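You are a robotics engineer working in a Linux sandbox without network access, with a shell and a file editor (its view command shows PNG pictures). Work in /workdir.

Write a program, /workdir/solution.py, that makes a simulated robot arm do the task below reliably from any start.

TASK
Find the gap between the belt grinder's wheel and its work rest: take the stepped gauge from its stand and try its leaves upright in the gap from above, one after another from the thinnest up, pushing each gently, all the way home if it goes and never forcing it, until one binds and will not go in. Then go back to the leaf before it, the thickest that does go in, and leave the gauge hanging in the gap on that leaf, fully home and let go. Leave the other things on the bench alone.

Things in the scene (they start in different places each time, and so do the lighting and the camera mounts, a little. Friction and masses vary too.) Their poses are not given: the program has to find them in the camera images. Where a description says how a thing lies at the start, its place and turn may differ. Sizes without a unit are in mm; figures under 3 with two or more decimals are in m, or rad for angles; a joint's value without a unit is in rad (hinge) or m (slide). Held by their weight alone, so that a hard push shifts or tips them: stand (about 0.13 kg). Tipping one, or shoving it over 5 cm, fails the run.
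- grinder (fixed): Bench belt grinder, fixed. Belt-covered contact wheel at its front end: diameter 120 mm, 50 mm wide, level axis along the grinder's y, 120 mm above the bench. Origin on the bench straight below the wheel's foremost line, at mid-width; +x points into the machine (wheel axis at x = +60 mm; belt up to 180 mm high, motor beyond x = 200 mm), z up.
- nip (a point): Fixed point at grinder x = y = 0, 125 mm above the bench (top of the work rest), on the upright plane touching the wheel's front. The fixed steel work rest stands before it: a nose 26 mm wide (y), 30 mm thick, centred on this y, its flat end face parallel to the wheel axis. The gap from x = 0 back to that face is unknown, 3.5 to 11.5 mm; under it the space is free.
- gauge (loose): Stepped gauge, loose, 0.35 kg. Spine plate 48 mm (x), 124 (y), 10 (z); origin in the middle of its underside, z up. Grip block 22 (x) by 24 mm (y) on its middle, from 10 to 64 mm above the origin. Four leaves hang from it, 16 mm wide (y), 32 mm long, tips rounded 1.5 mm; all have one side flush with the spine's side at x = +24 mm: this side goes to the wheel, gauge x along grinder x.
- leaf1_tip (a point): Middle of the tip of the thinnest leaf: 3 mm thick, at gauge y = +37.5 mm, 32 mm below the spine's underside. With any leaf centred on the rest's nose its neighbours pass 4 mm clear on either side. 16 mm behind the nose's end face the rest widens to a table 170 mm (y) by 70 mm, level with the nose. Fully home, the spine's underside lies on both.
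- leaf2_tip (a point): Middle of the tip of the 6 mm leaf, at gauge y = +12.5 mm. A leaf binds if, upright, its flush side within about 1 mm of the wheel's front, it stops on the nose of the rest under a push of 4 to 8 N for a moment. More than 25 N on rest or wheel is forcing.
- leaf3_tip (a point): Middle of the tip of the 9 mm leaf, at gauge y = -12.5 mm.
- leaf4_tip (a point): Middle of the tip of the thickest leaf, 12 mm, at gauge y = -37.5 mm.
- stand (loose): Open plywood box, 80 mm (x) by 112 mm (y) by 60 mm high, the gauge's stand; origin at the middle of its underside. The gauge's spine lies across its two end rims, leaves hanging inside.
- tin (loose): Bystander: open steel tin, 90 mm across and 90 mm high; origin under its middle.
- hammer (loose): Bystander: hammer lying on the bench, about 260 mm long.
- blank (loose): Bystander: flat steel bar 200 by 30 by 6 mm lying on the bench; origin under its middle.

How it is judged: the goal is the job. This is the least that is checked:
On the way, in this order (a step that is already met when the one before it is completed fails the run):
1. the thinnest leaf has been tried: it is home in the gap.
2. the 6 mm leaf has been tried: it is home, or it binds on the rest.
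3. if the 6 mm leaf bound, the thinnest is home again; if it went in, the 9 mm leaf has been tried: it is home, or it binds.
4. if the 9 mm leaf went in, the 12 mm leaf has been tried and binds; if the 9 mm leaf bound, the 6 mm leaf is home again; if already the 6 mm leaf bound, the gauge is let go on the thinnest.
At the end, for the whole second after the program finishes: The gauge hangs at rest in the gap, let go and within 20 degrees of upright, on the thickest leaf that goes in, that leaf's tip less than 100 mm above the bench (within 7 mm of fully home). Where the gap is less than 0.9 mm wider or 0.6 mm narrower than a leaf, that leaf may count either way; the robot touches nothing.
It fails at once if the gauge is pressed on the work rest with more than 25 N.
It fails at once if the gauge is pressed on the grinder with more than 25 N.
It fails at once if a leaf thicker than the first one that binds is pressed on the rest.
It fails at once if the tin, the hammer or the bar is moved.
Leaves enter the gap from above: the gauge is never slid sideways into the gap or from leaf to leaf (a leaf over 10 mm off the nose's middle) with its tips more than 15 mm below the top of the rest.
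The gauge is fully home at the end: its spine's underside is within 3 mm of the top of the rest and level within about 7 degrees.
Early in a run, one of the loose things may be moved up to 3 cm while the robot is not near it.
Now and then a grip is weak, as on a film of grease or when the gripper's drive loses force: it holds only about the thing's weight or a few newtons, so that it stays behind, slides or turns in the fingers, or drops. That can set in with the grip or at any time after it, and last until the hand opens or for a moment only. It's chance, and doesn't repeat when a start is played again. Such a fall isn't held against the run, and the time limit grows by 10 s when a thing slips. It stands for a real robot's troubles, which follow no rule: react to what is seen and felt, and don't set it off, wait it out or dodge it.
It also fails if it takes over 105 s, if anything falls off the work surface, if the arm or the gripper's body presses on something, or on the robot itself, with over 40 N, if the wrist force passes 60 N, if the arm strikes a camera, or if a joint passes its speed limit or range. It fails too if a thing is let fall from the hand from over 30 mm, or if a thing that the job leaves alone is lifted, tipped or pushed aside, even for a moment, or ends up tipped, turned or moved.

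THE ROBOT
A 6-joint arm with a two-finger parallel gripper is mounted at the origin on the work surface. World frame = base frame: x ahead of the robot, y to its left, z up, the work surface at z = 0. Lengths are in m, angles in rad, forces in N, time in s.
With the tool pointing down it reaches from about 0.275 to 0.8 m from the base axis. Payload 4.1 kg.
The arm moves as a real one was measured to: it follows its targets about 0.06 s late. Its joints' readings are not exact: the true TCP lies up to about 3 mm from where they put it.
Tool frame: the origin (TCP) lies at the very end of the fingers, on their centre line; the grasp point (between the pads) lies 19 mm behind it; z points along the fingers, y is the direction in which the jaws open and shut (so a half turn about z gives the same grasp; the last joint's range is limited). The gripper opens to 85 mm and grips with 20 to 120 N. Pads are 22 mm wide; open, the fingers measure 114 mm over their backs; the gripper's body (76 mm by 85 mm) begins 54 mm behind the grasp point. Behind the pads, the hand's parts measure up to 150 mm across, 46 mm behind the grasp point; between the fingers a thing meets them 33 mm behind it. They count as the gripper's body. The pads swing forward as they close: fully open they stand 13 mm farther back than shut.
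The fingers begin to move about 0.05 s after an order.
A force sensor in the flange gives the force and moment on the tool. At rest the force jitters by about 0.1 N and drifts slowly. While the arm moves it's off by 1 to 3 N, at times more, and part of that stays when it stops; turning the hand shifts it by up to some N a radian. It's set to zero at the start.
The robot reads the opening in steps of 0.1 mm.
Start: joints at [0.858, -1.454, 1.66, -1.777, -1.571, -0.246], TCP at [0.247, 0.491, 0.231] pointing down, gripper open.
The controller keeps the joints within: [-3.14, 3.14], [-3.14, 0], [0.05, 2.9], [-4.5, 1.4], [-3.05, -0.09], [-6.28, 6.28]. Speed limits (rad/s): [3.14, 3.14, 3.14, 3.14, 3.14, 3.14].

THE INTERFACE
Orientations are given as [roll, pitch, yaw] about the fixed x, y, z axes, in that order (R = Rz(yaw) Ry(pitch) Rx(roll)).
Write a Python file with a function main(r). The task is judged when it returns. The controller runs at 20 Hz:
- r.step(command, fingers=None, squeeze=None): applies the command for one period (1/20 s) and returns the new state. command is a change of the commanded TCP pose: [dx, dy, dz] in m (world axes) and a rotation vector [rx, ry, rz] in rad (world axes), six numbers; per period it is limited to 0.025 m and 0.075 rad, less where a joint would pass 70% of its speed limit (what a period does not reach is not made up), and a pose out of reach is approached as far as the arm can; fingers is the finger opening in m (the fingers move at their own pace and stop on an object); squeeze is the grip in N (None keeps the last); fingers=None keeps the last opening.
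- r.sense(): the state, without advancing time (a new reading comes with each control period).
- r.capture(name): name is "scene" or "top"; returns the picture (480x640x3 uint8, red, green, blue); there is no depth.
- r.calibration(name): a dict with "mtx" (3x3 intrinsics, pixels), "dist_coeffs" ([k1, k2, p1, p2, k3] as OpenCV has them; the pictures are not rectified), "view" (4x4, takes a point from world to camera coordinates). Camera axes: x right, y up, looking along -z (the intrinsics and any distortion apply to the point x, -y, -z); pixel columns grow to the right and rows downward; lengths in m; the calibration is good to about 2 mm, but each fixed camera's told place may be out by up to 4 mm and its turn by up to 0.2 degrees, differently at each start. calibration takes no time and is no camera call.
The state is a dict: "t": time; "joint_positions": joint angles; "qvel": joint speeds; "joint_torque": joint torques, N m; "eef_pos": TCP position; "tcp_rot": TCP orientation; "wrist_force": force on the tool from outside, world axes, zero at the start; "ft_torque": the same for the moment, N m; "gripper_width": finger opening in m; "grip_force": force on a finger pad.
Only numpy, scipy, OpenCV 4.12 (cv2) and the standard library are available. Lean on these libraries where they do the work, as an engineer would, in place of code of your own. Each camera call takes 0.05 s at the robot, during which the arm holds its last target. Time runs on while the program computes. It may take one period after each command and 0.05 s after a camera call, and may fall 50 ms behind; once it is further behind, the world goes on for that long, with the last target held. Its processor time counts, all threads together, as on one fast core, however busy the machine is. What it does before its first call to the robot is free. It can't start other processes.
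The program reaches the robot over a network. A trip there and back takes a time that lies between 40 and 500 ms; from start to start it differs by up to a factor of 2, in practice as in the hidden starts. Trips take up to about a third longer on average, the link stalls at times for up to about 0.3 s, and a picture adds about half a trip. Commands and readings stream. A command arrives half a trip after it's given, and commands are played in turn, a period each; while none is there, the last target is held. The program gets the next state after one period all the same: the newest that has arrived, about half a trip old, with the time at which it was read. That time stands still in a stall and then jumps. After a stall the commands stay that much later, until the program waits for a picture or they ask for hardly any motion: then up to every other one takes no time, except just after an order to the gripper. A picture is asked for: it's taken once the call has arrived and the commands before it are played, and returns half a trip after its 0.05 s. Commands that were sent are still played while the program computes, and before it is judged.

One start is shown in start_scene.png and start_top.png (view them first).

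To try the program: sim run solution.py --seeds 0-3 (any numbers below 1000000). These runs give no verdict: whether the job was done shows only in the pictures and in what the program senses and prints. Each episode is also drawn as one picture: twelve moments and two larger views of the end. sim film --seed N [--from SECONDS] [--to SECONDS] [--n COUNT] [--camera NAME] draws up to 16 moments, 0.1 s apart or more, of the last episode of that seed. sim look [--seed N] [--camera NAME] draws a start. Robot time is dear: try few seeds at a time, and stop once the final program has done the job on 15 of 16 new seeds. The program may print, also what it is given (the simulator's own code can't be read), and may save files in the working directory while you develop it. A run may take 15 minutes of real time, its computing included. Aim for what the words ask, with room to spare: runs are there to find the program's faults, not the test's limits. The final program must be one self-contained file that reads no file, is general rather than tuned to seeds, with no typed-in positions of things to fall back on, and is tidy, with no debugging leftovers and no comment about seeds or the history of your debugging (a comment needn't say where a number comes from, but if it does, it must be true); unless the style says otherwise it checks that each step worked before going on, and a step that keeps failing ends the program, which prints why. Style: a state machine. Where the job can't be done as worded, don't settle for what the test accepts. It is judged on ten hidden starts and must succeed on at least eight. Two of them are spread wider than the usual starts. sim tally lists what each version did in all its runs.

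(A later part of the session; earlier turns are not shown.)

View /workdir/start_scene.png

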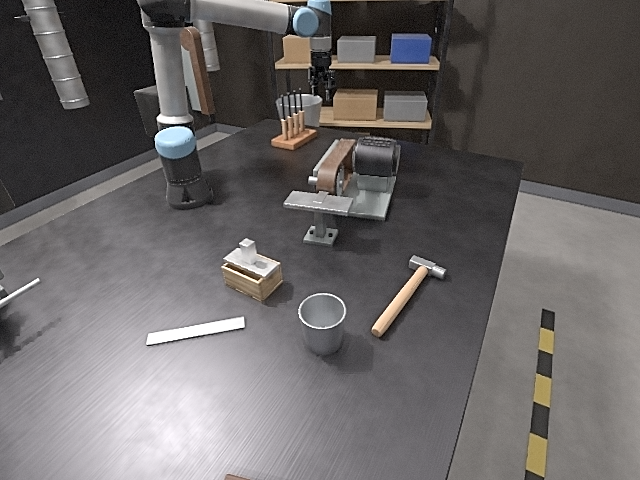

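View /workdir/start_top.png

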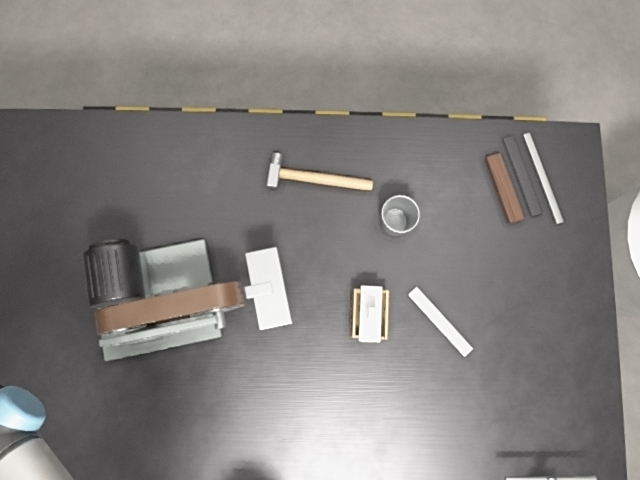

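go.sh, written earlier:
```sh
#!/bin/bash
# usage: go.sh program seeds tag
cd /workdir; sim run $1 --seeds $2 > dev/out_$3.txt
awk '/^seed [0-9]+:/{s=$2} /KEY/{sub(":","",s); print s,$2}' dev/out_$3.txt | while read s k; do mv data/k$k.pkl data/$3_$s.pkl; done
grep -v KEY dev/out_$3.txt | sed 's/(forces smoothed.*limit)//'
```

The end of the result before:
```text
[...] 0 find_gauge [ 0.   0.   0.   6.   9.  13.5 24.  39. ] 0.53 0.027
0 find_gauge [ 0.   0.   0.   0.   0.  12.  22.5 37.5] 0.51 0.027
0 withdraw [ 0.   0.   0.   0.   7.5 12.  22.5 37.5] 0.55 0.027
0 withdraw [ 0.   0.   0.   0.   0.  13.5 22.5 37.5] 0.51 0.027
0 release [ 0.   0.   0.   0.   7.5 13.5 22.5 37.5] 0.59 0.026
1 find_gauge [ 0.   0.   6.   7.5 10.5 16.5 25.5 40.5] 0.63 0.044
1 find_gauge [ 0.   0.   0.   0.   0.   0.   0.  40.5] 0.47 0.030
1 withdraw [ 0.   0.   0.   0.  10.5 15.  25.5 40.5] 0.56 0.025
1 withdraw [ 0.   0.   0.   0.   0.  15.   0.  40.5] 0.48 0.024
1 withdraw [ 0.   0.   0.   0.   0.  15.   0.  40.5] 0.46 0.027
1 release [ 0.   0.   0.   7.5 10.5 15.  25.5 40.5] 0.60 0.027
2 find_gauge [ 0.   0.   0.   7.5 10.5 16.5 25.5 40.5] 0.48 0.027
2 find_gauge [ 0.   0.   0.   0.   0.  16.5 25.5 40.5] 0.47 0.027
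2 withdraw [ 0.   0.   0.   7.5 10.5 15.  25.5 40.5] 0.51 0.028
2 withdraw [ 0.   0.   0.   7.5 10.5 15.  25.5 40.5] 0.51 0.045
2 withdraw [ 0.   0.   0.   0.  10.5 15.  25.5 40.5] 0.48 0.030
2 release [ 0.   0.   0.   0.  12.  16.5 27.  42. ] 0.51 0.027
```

```bash
cd /workdir; cat solution.py dev/logtail.py > dev/b.py; dev/go.sh dev/b.py 3-8 b | grep -v drawn
```

```text
seed 3: ran (76.28 s, 0.6 s of it while the program computed)
  peaks : {'wrist_N': 21.74, 'joint_speed': 0.41}
  printed:
      33.9 s  the 3 mm leaf is home
      45.1 s  the 6 mm leaf is home
      56.5 s  the 9 mm leaf is home
      63.5 s  the 12 mm leaf binds under 7.1 N
      73.2 s  the 9 mm leaf is home
      74.8 s  done: the gauge hangs on the 9 mm leaf
seed 4: ran (60.11 s, 0.63 s of it while the program computed)
  peaks : {'wrist_N': 17.07, 'joint_speed': 0.42}
  printed:
      31.6 s  the 3 mm leaf is home
      42.3 s  the 6 mm leaf is home
      48.8 s  the 9 mm leaf binds under 5.5 N
      57.2 s  the 6 mm leaf is home
      58.7 s  done: the gauge hangs on the 6 mm leaf
seed 5: ran (84.03 s, 0.71 s of it while the program computed)
  peaks : {'wrist_N': 20.65, 'joint_speed': 0.5}
  printed:
      36.6 s  the 3 mm leaf is home
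      48.8 s  the 6 mm leaf is home
      61.3 s  the 9 mm leaf is home
      70.2 s  the 12 mm leaf binds under 8.0 N
      80.9 s  the 9 mm leaf is home
      82.6 s  done: the gauge hangs on the 9 mm leaf
seed 6: ran (49.44 s, 0.61 s of it while the program computed)
  peaks : {'wrist_N': 17.88, 'joint_speed': 0.42}
  printed:
      31.2 s  the 3 mm leaf is home
      37.7 s  the 6 mm leaf binds under 5.6 N
      46.5 s  the 3 mm leaf is home
      48.0 s  done: the gauge hangs on the 3 mm leaf
seed 7: ran (74.47 s, 0.49 s of it while the program computed)
  peaks : {'wrist_N': 19.32, 'joint_speed': 0.5}
  printed:
      31.0 s  the 3 mm leaf is home
      41.3 s  the 6 mm leaf is home
      54.7 s  the 9 mm leaf is home
      60.9 s  the 12 mm leaf binds under 5.9 N
      71.6 s  the 9 mm leaf is home
      73.0 s  done: the gauge hangs on the 9 mm leaf
seed 8: ran (50.38 s, 0.52 s of it while the program computed)
  peaks : {'wrist_N': 21.61, 'joint_speed': 0.59}
  printed:
      30.8 s  the 3 mm leaf is home
      38.2 s  the 6 mm leaf binds under 6.7 N
      47.4 s  the 3 mm leaf is home
      48.9 s  done: the gauge hangs on the 3 mm leaf
6 run
```

```bash
cd /workdir; python3 dev/show.py b_5 66 70.3 2;python3 dev/show.py b_7 44 55 8; for i in 3 5 7; do python3 dev/show.py b_$i; done
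cat > dev/th2.py <<'E'
import sys,pickle,time,glob; sys.path[:0]=['dev','.']
from solution import *
np.set_printoptions(precision=2,suppress=True,linewidth=200)
C=[];E=[]
for f in sorted(glob.glob('data/[ab]_*.pkl')):
  log,im,J=pickle.load(open(f,'rb'))
  for c,n,I,cal,T,tt in im[5 if 'a_' in f else 3:]:
    if n!='scene': continue
    G=pose(J['scene_error'])@T@np.linalg.inv(GRIP)
    if c.startswith('release'): G[2,3]=.125+J['scene_error'][2]
    C.append((f+c,View(I,cal),G)); E.append(View(im[1][2],cal))
print(len(C))
def score(o,T,sat,pw,norm):
    pixels, ahead = o.view.project(apply(T, o.points)); along=ahead-pixels; scale=np.linalg.norm(along,axis=1,keepdims=True)
    gx,gy=(o.view.sample(g,pixels) for g in o.view.gradient)
    across=(gx*along[:,1:]-gy*along[:,:1])/scale
    if norm: across=across/(np.hypot(gx,gy)+sat)
    mean=np.stack([np.bincount(o.edge,c) for c in across.T])/o.count; c=np.sqrt((mean**2).mean(0))
    return np.average(c**norm if norm else c/(c+sat),weights=np.bincount(o.edge,scale[:,0])**pw)
F=[box((-9,13),y,(20,90)) for y in ((-24,-12.3),(12.3,24))]
ds=np.arange(-40,40,2.)
for scr in ((),F):
 O=[Outline(v,G,[SPINE,BLOCK],scr) for _,v,G in C]; OE=[Outline(e,G,[SPINE,BLOCK],scr) for (_,v,G),e in zip(C,E)]
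 for par in [(15,1,0),(15,.5,0),(15,0,0),(30,0,0),(8,1,2),(8,.5,2),(8,0,2),(3,.5,3)]:
  r=[]
  for (nm,v,G),o,oe in zip(C,O,OE):
    a=np.cross(G[:3,3]-v.eye,Z); a*=MM/np.linalg.norm(a)
    def sh(d): T=G.copy(); T[:3,3]+=d; return T
    s=np.array([max(score(o,sh(k*a+d*MM*Z),*par) for k in (-4,-2,0,2,4)) for d in ds]); e=max(score(oe,sh(k*a+d*MM*Z),*par) for k in (-4,-2,0,2,4) for d in (-3,-1,1,3))
    t=s[abs(ds)<=3].max(); r.append((t/s[ds>=6].max(),t/s[ds<=-6].max(),t,e,ds[s.argmax()]))
  r=np.array(r); print(len(scr),par,'up',np.percentile(r[:,0],[0,10,50]),'down',np.percentile(r[:,1],[0,10,50]),'true',np.percentile(r[:,2],[0,10]),'empty',np.percentile(r[:,3],[90,100]),r[:,4].min(),r[:,4].max())
E
python3 dev/th2.py
```

```text
66.01 enter/sink/creep [-12.32  37.50  53.42] [-12.38  37.73  53.71] [-1.11  0.98 -3.56] [86 53 12] 23.0 98
66.11 enter/sink/creep [-12.32  37.50  53.19] [-12.37  37.72  53.49] [-0.57  1.15 -3.60] [104  65  13] 23.0 98
66.21 enter/sink/creep [-12.32  37.50  52.96] [-12.37  37.71  53.22] [-0.89  1.00 -3.63] [87 82  6] 23.0 98
66.31 enter/sink/creep [-12.32  37.50  52.98] [-12.36  37.72  52.99] [-0.85  0.69 -3.70] [69 89  4] 23.0 98
66.41 enter/sink/creep [-12.32  37.50  52.93] [-12.37  37.72  52.77] [-0.99  0.97 -3.73] [81 88  8] 23.0 98
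66.50 enter/sink/creep [-12.32  37.50  52.81] [-12.37  37.73  52.60] [-0.94  1.07 -3.74] [89 80 -1] 23.0 98
66.61 enter/sink/creep [-12.32  37.50  52.69] [-12.38  37.70  52.63] [-1.11  0.98 -3.72] [83 68 -4] 23.0 98
66.71 enter/sink/creep [-12.32  37.50  52.59] [-12.36  37.73  52.54] [-0.93  0.84 -3.83] [80 71 20] 23.0 98
66.81 enter/sink/creep [-12.32  37.50  52.49] [-12.37  37.74  52.38] [-1.08  1.08 -3.87] [70 64  0] 23.0 98
66.91 enter/sink/creep [-12.32  37.50  52.37] [-12.38  37.71  52.30] [-0.75  1.03 -4.11] [56 50 -3] 23.0 98
67.01 enter/sink/creep [-12.32  37.50  52.27] [-12.38  37.70  52.22] [-0.63  0.95 -3.65] [82 64 -9] 23.0 98
67.11 enter/sink/creep [-12.32  37.50  52.17] [-12.36  37.68  52.15] [-0.81  1.20 -3.40] [77 30 -2] 23.0 98
67.21 enter/sink/creep [-12.32  37.50  52.12] [-12.33  37.66  52.09] [-0.59  1.48 -2.48] [82  5  3] 23.0 98
67.31 enter/sink/creep [-12.32  37.50  52.05] [-12.31  37.64  52.03] [-0.75  1.24 -2.08] [ 89 -46  20] 23.0 98
67.41 enter/sink/creep [-12.32  37.50  52.00] [-12.30  37.62  51.97] [-0.56  1.28 -1.74] [ 74 -85  19] 23.0 98
67.51 enter/sink/creep [-12.32  37.50  51.96] [-12.28  37.61  51.94] [-0.40  1.15 -1.76] [  43 -129   29] 23.0 98
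67.61 enter/sink/creep [-12.31  37.50  51.91] [-12.28  37.59  51.91] [-0.00  1.21 -1.20] [  53 -159   30] 23.0 98
67.71 enter/sink/creep [-12.30  37.50  51.85] [-12.25  37.58  51.88] [-0.06  0.93 -0.95] [  32 -217   35] 23.0 98
67.80 enter/sink/creep [-12.29  37.50  51.80] [-12.22  37.59  51.85] [-0.14  1.38 -1.05] [  18 -230   37] 23.0 98
67.91 enter/sink/creep [-12.28  37.50  51.74] [-12.21  37.55  51.81] [ 0.08  0.94 -0.63] [  27 -276   33] 23.0 98
68.01 enter/sink/creep [-12.26  37.50  51.68] [-12.18  37.57  51.75] [ 0.35  0.84 -0.74] [   6 -334   62] 23.0 98
68.11 enter/sink/creep [-12.24  37.50  51.61] [-12.14  37.55  51.74] [ 0.38  1.21 -0.52] [   5 -384   52] 23.0 98
68.21 enter/sink/creep [-12.21  37.50  51.56] [-12.12  37.56  51.67] [ 0.38  1.14 -0.57] [  -1 -441   58] 23.0 98
68.30 enter/sink/creep [-12.18  37.50  51.48] [-12.08  37.54  51.63] [ 0.78  1.03 -0.35] [  -1 -499   58] 23.0 98
68.41 enter/sink/creep [-12.14  37.50  51.40] [-12.04  37.56  51.56] [ 0.63  1.28 -0.06] [  41 -476   63] 23.0 98
68.51 enter/sink/creep [-12.11  37.50  51.37] [-12.03  37.53  51.53] [0.48 1.52 0.09] [  79 -442   61] 23.0 99
68.61 enter/sink/creep [-12.08  37.50  51.28] [-12.01  37.53  51.48] [0.18 2.08 0.49] [ 138 -379   80] 23.0 99
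68.71 enter/sink/creep [-12.06  37.50  51.24] [-11.99  37.50  51.47] [0.17 2.24 1.04] [ 150 -330   25] 23.0 99
68.81 enter/sink/creep [-12.04  37.50  51.18] [-11.97  37.50  51.42] [-0.01  2.01  1.40] [ 156 -282   44] 23.0 99
68.91 enter/sink/creep [-12.02  37.50  51.14] [-11.95  37.48  51.38] [-0.36  2.26  2.09] [ 193 -238   42] 23.0 99
69.00 enter/sink/creep [-12.01  37.50  51.11] [-11.96  37.47  51.36] [-0.44  1.92  1.73] [ 191 -194   27] 23.0 99
69.11 enter/sink/creep [-12.00  37.50  51.09] [-11.93  37.47  51.32] [-0.38  2.54  2.20] [ 207 -166   28] 23.0 99
69.21 enter/sink/creep [-11.99  37.50  51.07] [-11.91  37.47  51.29] [-0.56  2.51  2.15] [ 210 -139   26] 23.0 99
69.31 enter/sink/creep [-11.98  37.50  51.04] [-11.92  37.47  51.26] [-0.50  2.44  2.35] [ 230 -132   44] 23.0 99
69.41 enter/sink/creep [-11.98  37.50  51.03] [-11.90  37.46  51.24] [-0.90  2.58  2.30] [ 200 -108   43] 23.0 99
69.51 enter/sink/creep [-11.98  37.50  51.02] [-11.90  37.45  51.23] [-0.88  2.30  2.44] [221 -91  42] 23.0 99
69.61 enter/sink/creep [-11.97  37.50  50.99] [-11.91  37.45  51.19] [-0.75  2.36  2.33] [215 -72  40] 23.0 99
69.71 enter/sink/creep [-11.97  37.50  50.84] [-11.91  37.44  51.20] [-0.91  2.39  2.44] [207 -67  26] 23.0 99
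70.20 confirm_bind/wrench [-11.97  37.50  50.84] [-11.90  37.40  51.14] [-1.20  2.76  3.81] [349 -20  18] 23.0 99
70.30 raw/rise_to/shift/move [-11.97  37.50  51.48] [-11.92  37.40  51.12] [-1.06  2.83  3.83] [335   5  40] 23.0 99
44.02 ouch_wheel/touch/creep [-11.21  12.50  60.47] [-12.30  12.71  60.13] [ 0.69  1.30 -4.44] [ 46 -35  -2] 22.8 98
44.42 feel_wheel/move [-10.46  12.50  60.47] [-10.62  12.67  60.16] [-3.22  1.30 -2.05] [ 218 1179 -111] 22.8 98
44.82 feel_wheel/move [-13.05  12.50  55.24] [-13.13  12.64  59.20] [ 0.93  0.97 -3.76] [23 -1  8] 22.8 98
45.22 enter/sink/creep [-13.05  12.50  54.44] [-13.12  12.71  54.64] [ 0.23  0.98 -3.81] [35  3  5] 22.8 98
45.62 enter/sink/creep [-13.05  12.50  53.32] [-13.12  12.72  53.54] [ 0.50  0.51 -3.61] [24 -4  7] 22.8 98
46.02 enter/sink/creep [-13.05  12.50  52.74] [-13.11  12.73  52.56] [ 0.40  0.79 -3.50] [ 13 -23  -8] 22.8 98
46.42 enter/sink/creep [-13.05  12.50  52.26] [-13.11  12.72  52.17] [ 0.39  0.86 -3.71] [ 36 -13  -1] 22.8 98
46.82 enter/sink/creep [-13.05  12.50  51.78] [-13.11  12.71  51.71] [ 0.52  0.81 -4.14] [ 21 -29   4] 22.8 98
47.22 enter/sink/creep [-13.05  12.50  51.33] [-13.02  12.68  51.28] [ 1.14  0.89 -3.53] [  24 -249   16] 22.8 98
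47.62 enter/sink/creep [-12.99  12.50  50.83] [-12.94  12.70  50.86] [ 2.11  0.78 -3.50] [  15 -423   -4] 22.8 98
48.02 enter/sink/creep [-12.89  12.50  49.77] [-12.83  12.71  50.06] [ 2.03  1.02 -3.13] [  25 -503  -16] 22.8 98
48.42 enter/sink/creep [-12.81  12.50  48.83] [-12.77  12.64  49.12] [ 1.68  1.02 -2.27] [  22 -315  -85] 22.8 98
48.82 enter/sink/creep [-12.77  12.50  47.95] [-12.77  12.61  48.25] [ 1.25  0.82 -1.26] [  34 -225 -129] 22.8 98
49.22 enter/sink/creep [-12.76  12.50  47.02] [-12.74  12.57  47.43] [ 1.09  0.87 -0.90] [  42 -183 -188] 22.8 98
49.62 enter/sink/creep [-12.75  12.50  46.07] [-12.73  12.55  46.52] [ 1.10  1.19 -0.05] [  58 -152 -241] 22.8 98
50.02 enter/sink/creep [-12.75  12.50  45.14] [-12.74  12.49  45.66] [0.63 0.89 0.79] [  73 -119 -283] 22.8 99
50.42 enter/sink/creep [-12.75  12.50  44.19] [-12.73  12.50  44.74] [0.44 1.05 1.95] [  79 -141 -309] 22.8 99
50.82 enter/sink/creep [-12.75  12.50  43.33] [-12.73  12.46  43.86] [0.42 1.44 1.83] [  95 -134 -336] 22.8 99
51.22 /grip_looks_sound/look [-12.75  12.50  42.57] [-12.74  12.45  43.03] [0.59 1.44 2.18] [  98 -141 -366] 22.8 99
51.88 _home/lower/sink/creep [-12.75  12.50  36.97] [-12.71  12.42  39.65] [0.57 1.23 2.41] [  79 -118 -373] 22.8 99
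52.28 _home/lower/sink/creep [-12.75  12.50  31.37] [-12.72  12.41  34.09] [0.58 1.58 2.52] [  76 -127 -394] 22.8 99
52.68 _home/lower/sink/creep [-12.75  12.50  25.77] [-12.72  12.37  28.51] [0.82 1.16 2.29] [  35 -138 -396] 22.8 99
53.08 _home/lower/sink/creep [-12.75  12.50  22.86] [-12.72  12.37  23.24] [1.33 1.30 2.40] [ -79 -209 -387] 22.8 99
53.48 _home/lower/sink/creep [-12.75  12.50  21.74] [-12.72  12.36  22.48] [0.83 1.52 2.82] [  41 -160 -398] 22.8 99
53.88 _home/lower/sink/creep [-12.74  12.50  20.62] [-12.71  12.35  21.37] [0.89 1.64 2.83] [  23 -160 -391] 22.8 99
54.28 _home/lower/sink/creep [-12.74  12.50  19.50] [-12.68  12.35  20.26] [0.71 1.80 4.65] [ 234 -134 -387] 22.8 99
54.68 push_home/lower/wrench [-12.74  12.50  19.36] [-12.62  12.26  20.12] [-0.16  4.05 11.75] [1208  123 -395] 22.8 100
survey 0 | feel_rest 23 | grasp 5 | lift 7 | carry 6 | feel_wheel 6 | enter 4 | push_home 7 | withdraw 7 | feel_wheel 6 | enter 4 | push_home 10 | withdraw 9 | feel_wheel 6 | enter 4 | push_home 8 | withdraw 7 | feel_wheel 6 | enter 4 | confirm_bind 4 | withdraw 4 | feel_wheel 6 | enter 4 | push_home 9 | release 9
survey 0 | feel_rest 18 | grasp 18 | lift 6 | carry 6 | feel_wheel 7 | enter 5 | push_home 5 | withdraw 6 | feel_wheel 7 | enter 5 | push_home 6 | withdraw 5 | feel_wheel 8 | enter 5 | push_home 7 | withdraw 7 | feel_wheel 7 | enter 5 | confirm_bind 5 | withdraw 5 | feel_wheel 8 | enter 5 | push_home 6 | release 6
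survey 0 | feel_rest 22 | grasp 11 | lift 6 | carry 6 | feel_wheel 5 | enter 5 | push_home 6 | withdraw 5 | feel_wheel 6 | enter 5 | push_home 6 | withdraw 6 | feel_wheel 6 | enter 4 | push_home 13 | withdraw 12 | feel_wheel 5 | enter 4 | confirm_bind 3 | withdraw 5 | feel_wheel 6 | enter 4 | push_home 13 | release 12
85
0 (15, 1, 0) up [0.99 1.05 1.23] down [1.06 1.21 1.32] true [0.42 0.46] empty [0.27 0.39] -2.0 6.0
0 (15, 0.5, 0) up [1.01 1.07 1.23] down [1.11 1.18 1.35] true [0.41 0.46] empty [0.28 0.35] -2.0 4.0
0 (15, 0, 0) up [0.99 1.06 1.21] down [1.07 1.15 1.35] true [0.41 0.45] empty [0.3  0.35] -4.0 10.0
0 (30, 0, 0) up [0.96 1.08 1.27] down [1.11 1.18 1.43] true [0.27 0.31] empty [0.2  0.25] -4.0 10.0
0 (8, 1, 2) up [1.01 1.16 1.41] down [1.22 1.36 1.64] true [0.23 0.28] empty [0.09 0.19] -2.0 4.0
0 (8, 0.5, 2) up [1.03 1.16 1.45] down [1.18 1.28 1.65] true [0.24 0.28] empty [0.11 0.16] -4.0 4.0
0 (8, 0, 2) up [0.96 1.13 1.48] down [1.1  1.23 1.72] true [0.24 0.27] empty [0.13 0.18] -4.0 8.0
0 (3, 0.5, 3) up [1.   1.14 1.47] down [1.12 1.31 1.73] true [0.24 0.29] empty [0.11 0.16] -4.0 4.0
2 (15, 1, 0) up [0.95 1.05 1.24] down [1.02 1.22 1.34] true [0.44 0.46] empty [0.28 0.41] -2.0 30.0
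2 (15, 0.5, 0) up [0.98 1.05 1.22] down [1.15 1.21 1.38] true [0.44 0.46] empty [0.29 0.37] -2.0 6.0
2 (15, 0, 0) up [0.98 1.03 1.22] down [1.12 1.16 1.36] true [0.44 0.46] empty [0.3  0.38] -4.0 6.0
2 (30, 0, 0) up [1.   1.06 1.28] down [1.13 1.2  1.46] true [0.3  0.32] empty [0.2  0.28] -2.0 6.0
2 (8, 1, 2) up [1.   1.18 1.46] down [1.19 1.41 1.65] true [0.24 0.29] empty [0.11 0.2 ] -2.0 4.0
2 (8, 0.5, 2) up [1.06 1.19 1.49] down [1.17 1.34 1.72] true [0.26 0.3 ] empty [0.12 0.16] -2.0 4.0
2 (8, 0, 2) up [1.1  1.19 1.51] down [1.05 1.21 1.67] true [0.26 0.3 ] empty [0.14 0.23] -4.0 4.0
2 (3, 0.5, 3) up [1.   1.17 1.5 ] down [1.09 1.36 1.73] true [0.26 0.32] empty [0.12 0.16] -4.0 4.0
```

```bash
cd /workdir; python3 - <<'E'
s=open('solution.py').read()
def rep(a,b):
    global s
    assert s.count(a)==1,a
    s=s.replace(a,b)
def between(a,b,new):
    global s
    i=s.index(a); j=s.index(b,i); s=s[:i]+new+s[j:]
between('    def score(self, T):','def fit_level_pose','''    def gradients(self, T):
        """Gradient across the edges, its full size, and the edges' lengths in the picture."""
        pixels, ahead = self.view.project(apply(T, self.points))
        along = ahead - pixels
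        scale = np.linalg.norm(along, axis=1, keepdims=True) + 1e-9
        gx, gy = (self.view.sample(g, pixels) for g in self.view.gradient)
        across = (gx * along[:, 1:] - gy * along[:, :1]) / scale
        return across, np.hypot(gx, gy), np.bincount(self.edge, scale[:, 0])

    def per_edge(self, values):
        """Size of the values' mean along each edge, over the colour channels."""
        means = np.stack([np.bincount(self.edge, channel) for channel in values.T]) / self.count
        return np.sqrt((means ** 2).mean(0))

    def score(self, T):
        """Contrast across the edges with the boxes at pose T, from 0 to 1. Its peak is sharp."""
        across, _, lengths = self.gradients(T)
        contrast = self.per_edge(across)
        return np.average(contrast / (contrast + 15), weights=lengths)

    def alignment(self, T):
        """Like score, but by the edges' directions: blunter, and less misled by clutter."""
        across, size, lengths = self.gradients(T)
        return np.average(self.per_edge(across / (size + 8)) ** 2, weights=np.sqrt(lengths))


''')
between('def seen_drop','def comb_contrast','''def seen_drop(view, T):
    """How far below pose T the gauge appears: 0 if it is in place, None if it is not to be seen."""
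    outline = Outline(view, T, [SPINE, BLOCK], FINGERS)
    aside = np.cross(T[:3, 3] - view.eye, Z)
    sides = np.outer(np.arange(-4, 5, 2) * MM, aside / np.linalg.norm(aside))
    drops = np.arange(-4, 45, 1.5) * MM
    scores = [max(outline.alignment(pose(side - drop * Z) @ T) for side in sides) for drop in drops]
    if max(scores) < MIN_ALIGNMENT:
        return None
    drop = drops[np.argmax(scores)]
    return drop if drop > 4 * MM else 0.0


''')
rep("MIN_EDGE_SCORE = 0.25\n","MIN_EDGE_SCORE = 0.28\nMIN_ALIGNMENT = 0.19\n")
rep("STAND = box","FINGERS = [box((-9, 13), y, (20, 90)) for y in ((-24, -12.3), (12.3, 24))]\nSTAND = box")
rep("PUSH_FORCE = 6.0","PUSH_FORCE = 5.5"); rep("REPEAT_PUSH_FORCE = 8.0","REPEAT_PUSH_FORCE = 7.0")
rep("extra_lead, rubbed = 0.0, False","rubbed = False")
between("            at_edge = on","            before = arm","""            if not rubbed:
                at_edge = on_trial and -TIP_RADIUS < self.leaf_place()[1] < 0.5 * MM
                speed, lead = FINE if at_edge else SLOW
""")
rep("lead + extra_lead)","lead)")
between("            if force > CONTACT_FORCE:\n                rubbed","            recent.append","""            rubbed |= force > CONTACT_FORCE
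            if rubbed:                  # the arm is a spring, so the lead sets the push
                speed, most = SLOW[0], SLOW[1] * (1.4 if force > CONTACT_FORCE else 1)
                lead = np.clip(lead + (push - force) * 0.004 * MM, 0.1 * MM, most)
""")
rep("forces.min() > push - 2 and abs(forces.mean() - push) < 1:","forces.min() > push - 1.5 and abs(forces.mean() - push) < 0.7:")
open('solution.py','w').write(s)
E
cat > dev/inject.py <<'E'

# fault injection: FAULTS = {first-picture key: (state, nth entry, step within, steps open)}
_step=Tap.step
def _fstep(s,c,**k):
    s.ctx(); j=s.job
    if s.im and not hasattr(s,'f'):
        import os
        n=int(open('data/ctr').read()) if False else 0
        s.f=FAULT; s.n=0; s.k=0; s.last=None
    if hasattr(s,'f') and s.f:
        name=j.state.__name__
        if name!=s.last and name==s.f[0]: s.n+=1
        s.last=name
        if s.n>=s.f[1]:
            s.k+=1
            if s.k==s.f[2]: k=dict(fingers=s.f[4],squeeze=20); print('INJECT',j.arm.state['t'])
            if s.k==s.f[2]+s.f[3]: k=dict(fingers=0,squeeze=100)
    st=s.r.step(c,**k); s.log.append((s.ctx(),j.arm.target[:3,3]+c[:3],st))
    if hasattr(s,'f') and s.f and s.f[2]<=s.k<s.f[2]+14 and s.f[3]<99: st=dict(st,grip_force=98.)
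    return st
Tap.step=_fstep
E
mk(){ (cat solution.py dev/logtail.py dev/inject.py; echo "FAULT=$2"; echo -e "$3") > dev/$1.py; }
mk f1 None "_c=comb_contrast; _n=[]\ndef comb_contrast(v,T):\n    _n.append(_c(v,T)); print('comb',_n[-1]); return 99 if len(_n)==1 else _n[-1]"
mk f2 "('withdraw',1,8,999,0.0245)"
mk f3 "('carry',1,25,1,0.0242)"
dev/go.sh dev/f1.py 6 f1; dev/go.sh dev/f2.py 8 f2; dev/go.sh dev/f3.py 6 f3
```

```text
seed 6: ran (111.6 s, 0.47 s of it while the program computed)
  peaks : {'wrist_N': 17.87, 'joint_speed': 0.42}
  printed:
    comb 0
      19.4 s  lift: the leaves face away from the wheel; going to turn_round
    comb 27.671653747558594
      38.0 s  lift: the leaves face away from the wheel; going to turn_round
    comb 0
      69.1 s  the 3 mm leaf is home
      72.0 s  feel_wheel: the gauge has moved in the fingers; going to seat
      93.5 s  the 3 mm leaf is home
      99.8 s  the 6 mm leaf binds under 6.1 N
     108.7 s  the 3 mm leaf is home
     110.1 s  done: the gauge hangs on the 3 mm leaf
seed 6 drawn, picture: /workdir/pics/film_27_6.png
1 run
seed 8: ran (56.8 s, 0.44 s of it while the program computed)
  peaks : {'wrist_N': 18.33, 'joint_speed': 0.59}
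  printed:
      30.7 s  the 3 mm leaf is home
    INJECT 31.0417
      32.1 s  withdraw: the gauge has slipped; going to seat
      37.6 s  the 3 mm leaf is home
      44.6 s  the 6 mm leaf binds under 5.8 N
      53.9 s  the 3 mm leaf is home
      55.4 s  done: the gauge hangs on the 3 mm leaf
seed 8 drawn, picture: /workdir/pics/film_28_8.png
1 run
seed 6: ran (73.45 s, 0.62 s of it while the program computed)
  peaks : {'wrist_N': 17.86, 'joint_speed': 0.42}
  printed:
    INJECT 20.75
      31.6 s  the 3 mm leaf is home
      34.6 s  feel_wheel: the gauge has moved in the fingers; going to seat
      56.0 s  the 3 mm leaf is home
      62.2 s  the 6 mm leaf binds under 5.6 N
      70.6 s  the 3 mm leaf is home
      72.0 s  done: the gauge hangs on the 3 mm leaf
seed 6 drawn, picture: /workdir/pics/film_29_6.png
1 run
```

```bash
cd /workdir; python3 dev/show.py f1_6 50 59 9;echo; python3 dev/show.py f1_6 59 72.3 9; echo; python3 dev/show.py f3_6 20.6 22 2; python3 dev/show.py f3_6 24 56 12
```

```text
50.02 turn_round/spin/move [-433.63  -92.94   45.05] [-433.63  -92.93   45.03] [-5.39 -3.79 -0.56] [-82 164 223] 54.9 0
50.46 turn_round/spin/move [-433.63  -92.94   45.05] [-433.61  -92.92   45.04] [-2.53 -2.58  0.47] [-59  85 125] 54.9 0
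50.92 turn_round/spin/move [-433.63  -92.94   45.05] [-433.61  -92.91   45.02] [-1.65 -2.10 -0.03] [-54  46  69] 54.9 0
51.37 turn_round/spin/move [-433.63  -92.94   45.05] [-433.61  -92.93   45.04] [-0.60 -1.64 -0.32] [-35  -3  62] 54.9 0
51.82 turn_round/spin/move [-433.63  -92.94   45.05] [-433.62  -92.92   45.04] [ 0.23 -1.18  0.41] [-21  -5   8] 54.9 0
52.27 turn_round/spin/move [-433.63  -92.94   45.05] [-433.61  -92.92   45.03] [ 0.72  1.13 -0.58] [ 33 -26  -8] 54.9 0
52.71 turn_round/spin/move [-433.63  -92.94   45.05] [-433.62  -92.92   45.03] [0.85 3.39 0.13] [148 -26 -42] 54.9 0
53.16 turn_round/spin/move [-433.63  -92.94   45.05] [-433.62  -92.92   45.03] [-0.80  4.52 -1.14] [188  40 -45] 54.9 0
53.62 grasp/move [-430.64  -90.28   39.85] [-432.24  -91.65   44.93] [-0.76  6.47  0.52] [152  47 -27] 54.9 0
54.07 grasp/move [-430.64  -90.28  -39.85] [-430.65  -90.32   -9.63] [-1.23  6.41  0.60] [147  46 -38] 54.9 0
54.51 grasp/set_fingers/wait [-430.64  -90.28  -45.00] [-430.63  -90.24  -45.08] [-1.07  5.46  0.09] [159  29 -28] 53.6 0
54.97 lift/shift/move [-430.64  -90.28  -44.27] [-430.70  -90.38  -44.80] [-1.38  5.20  2.17] [160  49 -29] 23.0 99
55.42 lift/shift/move [-430.64  -90.28   -1.29] [-430.50  -90.08  -20.99] [-1.61  6.50 -3.20] [175  16  -8] 23.0 98
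56.10 lift/move [-430.53  -90.50   26.75] [-430.45  -89.97    6.28] [-0.97  6.69 -3.98] [182  22 -18] 23.0 98
56.56 lift/move [-430.20  -91.14   91.05] [-430.27  -90.92   72.99] [ 0.02  3.09 -1.25] [150 -19 -33] 23.0 98
57.24 carry/move [-388.27  -85.68   92.00] [-423.85  -90.12   91.54] [-1.24  3.58 -2.21] [ 66 189 -47] 23.0 98
57.70 carry/move [-213.46  -62.87   92.00] [-292.05  -73.13   91.69] [ 0.04  3.70 -1.79] [ 82  58 -25] 23.0 98
58.15 carry/move [-48.43 -41.34  92.00] [-101.94  -48.25   91.79] [ 0.15  2.37 -2.69] [  80 -152  -11] 22.8 102
58.84 feel_wheel/move [-19.19 -37.50  87.98] [-19.02 -37.34  91.71] [ 0.30  2.84 -2.88] [ 96  -6 -54] 22.8 102

59.04 feel_wheel/move [-19.84 -37.50  74.07] [-19.24 -37.42  86.58] [ 0.08  1.62 -2.33] [ 49 -23 -24] 22.8 102
59.49 touch/tare/settle/wait [-20.50 -37.50  60.00] [-20.51 -37.24  59.92] [ 0.40  2.48 -2.78] [ 60  -3 -40] 22.8 102
59.93 ouch_wheel/touch/creep [-19.25 -37.50  60.00] [-20.17 -37.32  59.74] [ 0.54  1.96 -2.95] [ 69 -19 -32] 22.8 102
60.39 ouch_wheel/touch/creep [-17.00 -37.50  60.00] [-17.90 -37.32  59.72] [ 0.51  1.77 -3.25] [ 70 -20 -31] 22.8 102
60.84 feel_wheel/move [-19.70 -37.50  57.71] [-19.14 -37.32  59.71] [ 0.16  2.08 -2.29] [70 40 -9] 22.8 102
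61.29 enter/sink/creep [-19.70 -37.50  55.97] [-19.71 -37.33  56.17] [ 0.35  2.09 -2.62] [ 53   0 -37] 22.8 102
61.74 enter/sink/creep [-19.70 -37.50  54.71] [-19.71 -37.32  54.93] [ 1.02  2.53 -2.74] [ 81 -22 -21] 22.8 102
62.19 enter/sink/creep [-19.70 -37.50  53.45] [-19.64 -37.33  53.70] [ 0.87  2.22 -2.84] [  76 -188  -58] 22.8 102
62.64 enter/sink/creep [-19.66 -37.50  52.19] [-19.58 -37.32  52.42] [ 1.74  2.12 -3.05] [  75 -300  -66] 22.8 102
63.09 enter/sink/creep [-19.60 -37.50  50.93] [-19.51 -37.31  51.15] [ 1.48  2.10 -2.69] [  61 -311  -67] 22.8 102
63.54 enter/sink/creep [-19.56 -37.50  49.67] [-19.49 -37.31  49.90] [ 0.69  2.11 -2.42] [  67 -244  -75] 22.8 102
63.99 enter/sink/creep [-19.53 -37.50  48.41] [-19.47 -37.33  48.64] [ 1.19  2.50 -2.62] [  75 -230  -70] 22.8 102
64.44 enter/sink/creep [-19.52 -37.50  47.15] [-19.45 -37.29  47.38] [ 0.90  2.47 -2.78] [  99 -203  -60] 22.8 102
64.89 enter/sink/creep [-19.51 -37.50  45.89] [-19.45 -37.30  46.11] [ 1.40  3.08 -2.93] [  97 -176  -80] 22.8 102
65.34 enter/sink/creep [-19.50 -37.50  44.63] [-19.45 -37.32  44.86] [ 1.16  2.38 -3.00] [  74 -185  -65] 22.8 102
65.79 enter/sink/creep [-19.50 -37.50  43.37] [-19.45 -37.30  43.60] [ 0.20  2.54 -2.85] [  56 -166  -61] 22.8 102
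66.48 _home/lower/sink/creep [-19.50 -37.50  41.69] [-19.44 -37.30  42.10] [ 0.88  2.94 -3.18] [  86 -153  -61] 22.8 102
66.94 _home/lower/sink/creep [-19.49 -37.50  35.39] [-19.44 -37.31  37.62] [ 0.93  1.69 -2.54] [  40 -155  -39] 22.8 102
67.39 _home/lower/sink/creep [-19.49 -37.50  29.09] [-19.45 -37.31  31.33] [ 0.81  1.78 -2.61] [  69 -174  -44] 22.8 102
67.83 _home/lower/sink/creep [-19.49 -37.50  24.92] [-19.44 -37.30  25.15] [ 1.39  1.76 -1.94] [  40 -155  -51] 22.8 102
68.29 _home/lower/sink/creep [-19.49 -37.50  23.66] [-19.45 -37.31  23.89] [ 1.23  1.83 -2.48] [  53 -151  -51] 22.8 102
68.74 _home/lower/sink/creep [-19.49 -37.50  22.40] [-19.46 -37.36  22.76] [0.88 3.42 1.02] [449 -85 -32] 22.8 103
69.19 raw/rise_to/shift/move [-19.49 -37.50  23.22] [-19.45 -37.55  22.70] [0.55 4.02 5.42] [799 -76  -7] 22.8 103
69.64 raw/rise_to/shift/move [-19.49 -37.50  42.70] [-19.45 -37.28  32.44] [ 1.29  2.06 -3.85] [ 100 -139  -75] 22.8 102
70.09 raw/rise_to/shift/move [-19.49 -37.50  62.17] [-19.48 -37.35  56.57] [ 0.50  1.86 -2.32] [ 72   5 -31] 22.8 102
70.79 feel_wheel/move [-19.46 -21.14  62.99] [-19.52 -33.75  62.62] [-0.01  2.03 -2.61] [ -9 -28 -47] 22.8 102
71.24 touch/tare/settle/wait [-19.45 -12.50  62.99] [-19.44 -12.28  62.77] [ 0.92  1.99 -2.83] [ 59 -24 -27] 22.8 102
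71.69 ouch_wheel/touch/creep [-17.70 -12.50  62.99] [-18.62 -12.33  62.71] [ 0.79  1.96 -2.46] [ 52 -13 -40] 22.8 102
72.13 seat/move [-16.51 -12.50  63.56] [-16.74 -12.35  62.76] [-3.20  2.70 -1.58] [ 258 1227  -72] 22.8 102

20.64 carry/move [-91.50 -46.96  92.00] [-164.47  -56.50   91.79] [ 0.42  3.67 -1.44] [ 60 -48 -44] 23.0 98
20.75 carry/move [-60.92 -42.97  92.00] [-120.47  -50.72   91.80] [ 0.25  3.52 -1.42] [ 100 -101  -52] 23.0 98
20.85 carry/move [-38.00 -39.98  92.00] [-84.84 -46.00  91.79] [ 0.49  3.91 -1.15] [ 102 -140  -55] 23.0 98
20.95 carry/move [-23.81 -38.13  92.00] [-55.78 -42.15  91.77] [ 2.64  1.93 -1.91] [  83 -176  -53] 23.9 6
21.05 carry/move [-19.00 -37.50  92.00] [-34.56 -39.34  91.74] [-0.17  2.99 -3.05] [  87 -195  -63] 23.0 98
21.40 feel_wheel/move [-19.02 -37.50  91.54] [-18.95 -37.33  91.70] [ 0.15  2.02 -2.37] [ 71  17 -38] 23.0 98
21.50 feel_wheel/move [-19.19 -37.50  87.98] [-18.98 -37.33  91.70] [ 0.19  2.42 -2.31] [ 66  26 -47] 23.0 98
21.60 feel_wheel/move [-19.48 -37.50  81.67] [-19.07 -37.42  90.71] [-0.46  1.72 -2.03] [ 60   1 -17] 23.0 98
21.69 feel_wheel/move [-19.84 -37.50  74.07] [-19.22 -37.41  87.05] [ 0.96  2.07 -1.47] [ 66  11 -28] 23.0 98
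21.80 feel_wheel/move [-20.18 -37.50  66.91] [-19.56 -37.41  79.93] [ 1.55  1.83 -2.49] [ 66  -3 -24] 23.0 98
21.90 feel_wheel/move [-20.41 -37.50  61.83] [-19.91 -37.35  72.29] [ 1.27  2.80 -1.98] [ 88  11 -51] 23.0 98
22.00 feel_wheel/move [-20.50 -37.50  60.00] [-20.24 -37.27  65.41] [ 1.61  2.43 -3.42] [ 72 -24 -30] 23.0 98
24.04 enter/sink/creep [-20.59 -37.50  55.13] [-20.59 -37.33  55.38] [ 0.20  2.04 -2.99] [ 78   4 -36] 23.0 98
24.65 enter/sink/creep [-20.59 -37.50  53.45] [-20.59 -37.33  53.68] [ 0.06  1.98 -2.80] [ 51  12 -43] 23.0 98
25.25 enter/sink/creep [-20.59 -37.50  51.77] [-20.53 -37.32  51.99] [ 0.73  2.42 -2.08] [  67 -143  -49] 23.0 98
25.85 enter/sink/creep [-20.58 -37.50  50.09] [-20.53 -37.32  50.33] [ 1.02  2.10 -2.55] [  62 -167  -56] 23.0 98
26.45 enter/sink/creep [-20.56 -37.50  48.41] [-20.50 -37.31  48.64] [ 0.70  2.31 -2.94] [  53 -182  -58] 23.0 98
27.05 enter/sink/creep [-20.54 -37.50  46.73] [-20.48 -37.31  46.95] [ 0.75  2.24 -2.11] [  68 -171  -68] 23.0 98
27.65 enter/sink/creep [-20.53 -37.50  45.05] [-20.45 -37.31  45.28] [ 0.99  1.98 -2.31] [  54 -179  -87] 23.0 98
28.24 enter/sink/creep [-20.50 -37.50  43.37] [-20.45 -37.31  43.62] [ 1.10  2.52 -2.25] [  77 -201  -63] 23.0 98
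29.10 _home/lower/sink/creep [-20.48 -37.50  39.59] [-20.42 -37.36  41.83] [ 0.55  2.06 -3.09] [  76 -151  -71] 23.0 98
29.70 _home/lower/sink/creep [-20.45 -37.50  31.19] [-20.40 -37.32  33.44] [ 0.66  2.30 -2.72] [  61 -204  -71] 23.0 98
30.29 _home/lower/sink/creep [-20.43 -37.50  24.92] [-20.36 -37.31  25.15] [ 0.87  2.59 -2.22] [  74 -181  -85] 23.0 98
30.90 _home/lower/sink/creep [-20.41 -37.50  23.24] [-20.35 -37.30  23.47] [ 0.65  2.41 -2.13] [  84 -166  -61] 23.0 98
31.49 home/lower/settle/wait [-20.40 -37.50  22.12] [-20.32 -37.50  22.38] [1.40 4.46 5.71] [ 920  -64 -132] 23.0 99
32.10 raw/rise_to/shift/move [-20.40 -37.50  36.69] [-20.37 -37.26  27.58] [ 1.33  2.27 -2.21] [  73 -112  -55] 23.0 98
32.70 raw/rise_to/shift/move [-20.40 -37.50  62.48] [-20.39 -37.36  58.17] [ 0.33  1.98 -3.44] [ 66  -9 -47] 23.0 98
33.54 feel_wheel/move [-20.34 -12.50  62.69] [-20.36 -19.56  62.38] [ 0.68  1.93 -3.12] [105  12 -53] 23.0 98
34.14 ouch_wheel/touch/creep [-19.09 -12.50  62.69] [-20.00 -12.33  62.43] [ 0.60  2.03 -2.37] [ 46   3 -40] 23.0 98
34.74 seat/move [-18.00 -12.50  63.86] [-17.46 -12.35  62.46] [-4.46  3.07 -0.94] [ 335 1614  -50] 23.0 98
35.34 seat/move [-19.84 -25.00  65.69] [-19.82 -16.75  65.42] [ 0.66  2.76 -3.01] [119 -13 -35] 23.0 98
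35.94 touch/tare/settle/wait [-19.84 -37.50  65.69] [-19.84 -37.33  65.37] [ 0.60  2.43 -3.07] [ 60 -14 -41] 23.0 98
36.54 ouch_wheel/touch/creep [-17.59 -37.50  65.69] [-18.48 -37.32  65.40] [ 0.41  2.54 -3.00] [ 90   6 -48] 23.0 98
37.13 seat/move [-18.00 -37.50  62.23] [-16.69 -37.47  65.20] [-5.01  2.64 -0.25] [ 189 1600   27] 23.0 98
37.74 seat/lower/sink/creep [-18.97 -37.50  59.73] [-18.99 -37.32  59.93] [-0.14  2.49 -2.87] [ 77   2 -60] 23.0 98
38.33 seat/lower/sink/creep [-18.97 -37.50  58.05] [-18.98 -37.32  58.29] [ 0.00  2.28 -2.87] [ 57   7 -52] 23.0 98
38.94 seat/lower/sink/creep [-18.99 -37.50  56.37] [-19.06 -37.33  56.60] [-0.44  2.29 -2.37] [ 81 329 -37] 23.0 98
39.54 seat/lower/sink/creep [-19.10 -37.50  54.69] [-19.23 -37.34  54.93] [-1.29  2.78 -2.45] [ 82 481 -32] 23.0 98
40.14 seat/lower/sink/creep [-19.27 -37.50  53.01] [-19.39 -37.35  53.25] [-1.04  2.44 -2.03] [ 55 491 -46] 23.0 98
40.74 seat/lower/sink/creep [-19.42 -37.50  51.33] [-19.54 -37.34  51.56] [-1.03  2.52 -2.36] [ 59 462  -9] 23.0 98
41.34 seat/lower/sink/creep [-19.55 -37.50  49.65] [-19.64 -37.35  49.90] [-0.83  2.03 -2.75] [ 85 387 -23] 23.0 98
41.93 seat/lower/sink/creep [-19.65 -37.50  47.97] [-19.73 -37.34  48.22] [-0.44  2.84 -2.80] [ 68 298 -32] 23.0 98
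42.54 seat/lower/sink/creep [-19.70 -37.50  46.29] [-19.77 -37.32  46.51] [-0.35  2.19 -3.16] [ 84 205 -32] 23.0 98
43.13 seat/lower/sink/creep [-19.73 -37.50  44.61] [-19.79 -37.32  44.84] [-0.35  1.88 -2.30] [ 40 196 -19] 23.0 98
43.59 seat/lower/sink/creep [-19.74 -37.50  43.15] [-19.78 -37.32  43.58] [-0.12  1.87 -2.68] [ 65 147 -28] 23.0 98
44.34 seat/lower/sink/creep [-19.75 -37.50  41.77] [-19.81 -37.32  42.05] [ 0.03  2.31 -2.70] [ 76 131 -23] 23.0 98
44.93 seat/lower/sink/creep [-19.75 -37.50  40.15] [-19.80 -37.31  40.46] [-0.30  2.18 -2.69] [ 60 146 -31] 23.0 98
45.54 seat/lower/sink/creep [-19.75 -37.50  38.55] [-19.80 -37.32  38.82] [-0.11  2.34 -2.24] [ 34 135 -21] 23.0 98
46.14 seat/lower/sink/creep [-19.75 -37.50  36.90] [-19.79 -37.32  37.19] [ 0.19  2.38 -2.48] [ 74 134 -37] 23.0 98
46.74 seat/lower/sink/creep [-19.75 -37.50  35.28] [-19.80 -37.30  35.54] [-0.10  2.57 -2.81] [ 98 117 -37] 23.0 98
47.34 seat/lower/sink/creep [-19.75 -37.50  33.65] [-19.79 -37.31  33.94] [-0.13  2.07 -2.92] [ 90 103 -34] 23.0 98
47.94 seat/lower/sink/creep [-19.75 -37.50  32.05] [-19.78 -37.31  32.32] [-0.27  2.03 -2.36] [ 41 129 -57] 23.0 98
48.54 seat/lower/sink/creep [-19.75 -37.50  30.43] [-19.78 -37.31  30.71] [ 0.76  2.54 -2.08] [ 63 101 -27] 23.0 98
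49.14 seat/lower/sink/creep [-19.75 -37.50  28.80] [-19.79 -37.32  29.08] [ 0.38  2.50 -2.99] [ 82  70 -44] 23.0 98
49.74 seat/lower/sink/creep [-19.75 -37.50  27.21] [-19.79 -37.31  27.48] [ 0.09  2.54 -3.27] [ 91  82 -37] 23.0 98
50.34 seat/lower/sink/creep [-19.75 -37.50  25.59] [-19.78 -37.30  25.86] [ 0.64  1.88 -3.31] [ 60  70 -34] 23.0 98
50.94 seat/lower/sink/creep [-19.75 -37.50  23.96] [-19.79 -37.31  24.24] [ 0.38  2.07 -2.95] [ 61  64 -28] 23.0 98
51.53 seat/lower/sink/creep [-19.75 -37.50  22.32] [-19.78 -37.31  22.65] [ 0.52  2.13 -2.84] [ 88  54 -33] 23.0 98
52.14 egrip/set_fingers/wait [-19.75 -37.50  22.08] [-19.74 -37.50  22.38] [0.81 3.85 5.54] [876 168 -64] 23.0 99
53.01 regrip/move [-20.59 -37.50  20.00] [-19.76 -37.46  22.06] [ 1.10  2.38 -0.25] [ 82 -20 -37] 54.9 0
53.61 egrip/set_fingers/wait [-20.59 -37.50  20.00] [-20.58 -37.60  20.19] [0.76 1.36 3.20] [134 -26 -13] 23.0 99
54.21 /grip_looks_sound/look [-20.59 -37.50  23.00] [-20.59 -37.30  22.73] [ 0.88  1.97 -3.01] [ 57 -17  -8] 23.0 98
55.05 _home/lower/sink/creep [-20.59 -37.50  21.32] [-20.60 -37.29  21.52] [ 0.16  2.13 -2.88] [ 51   4 -33] 23.0 98
55.65 home/lower/settle/wait [-20.59 -37.50  19.78] [-20.58 -37.46  20.19] [-0.27  2.98  2.98] [514  41 -19] 23.0 99
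```

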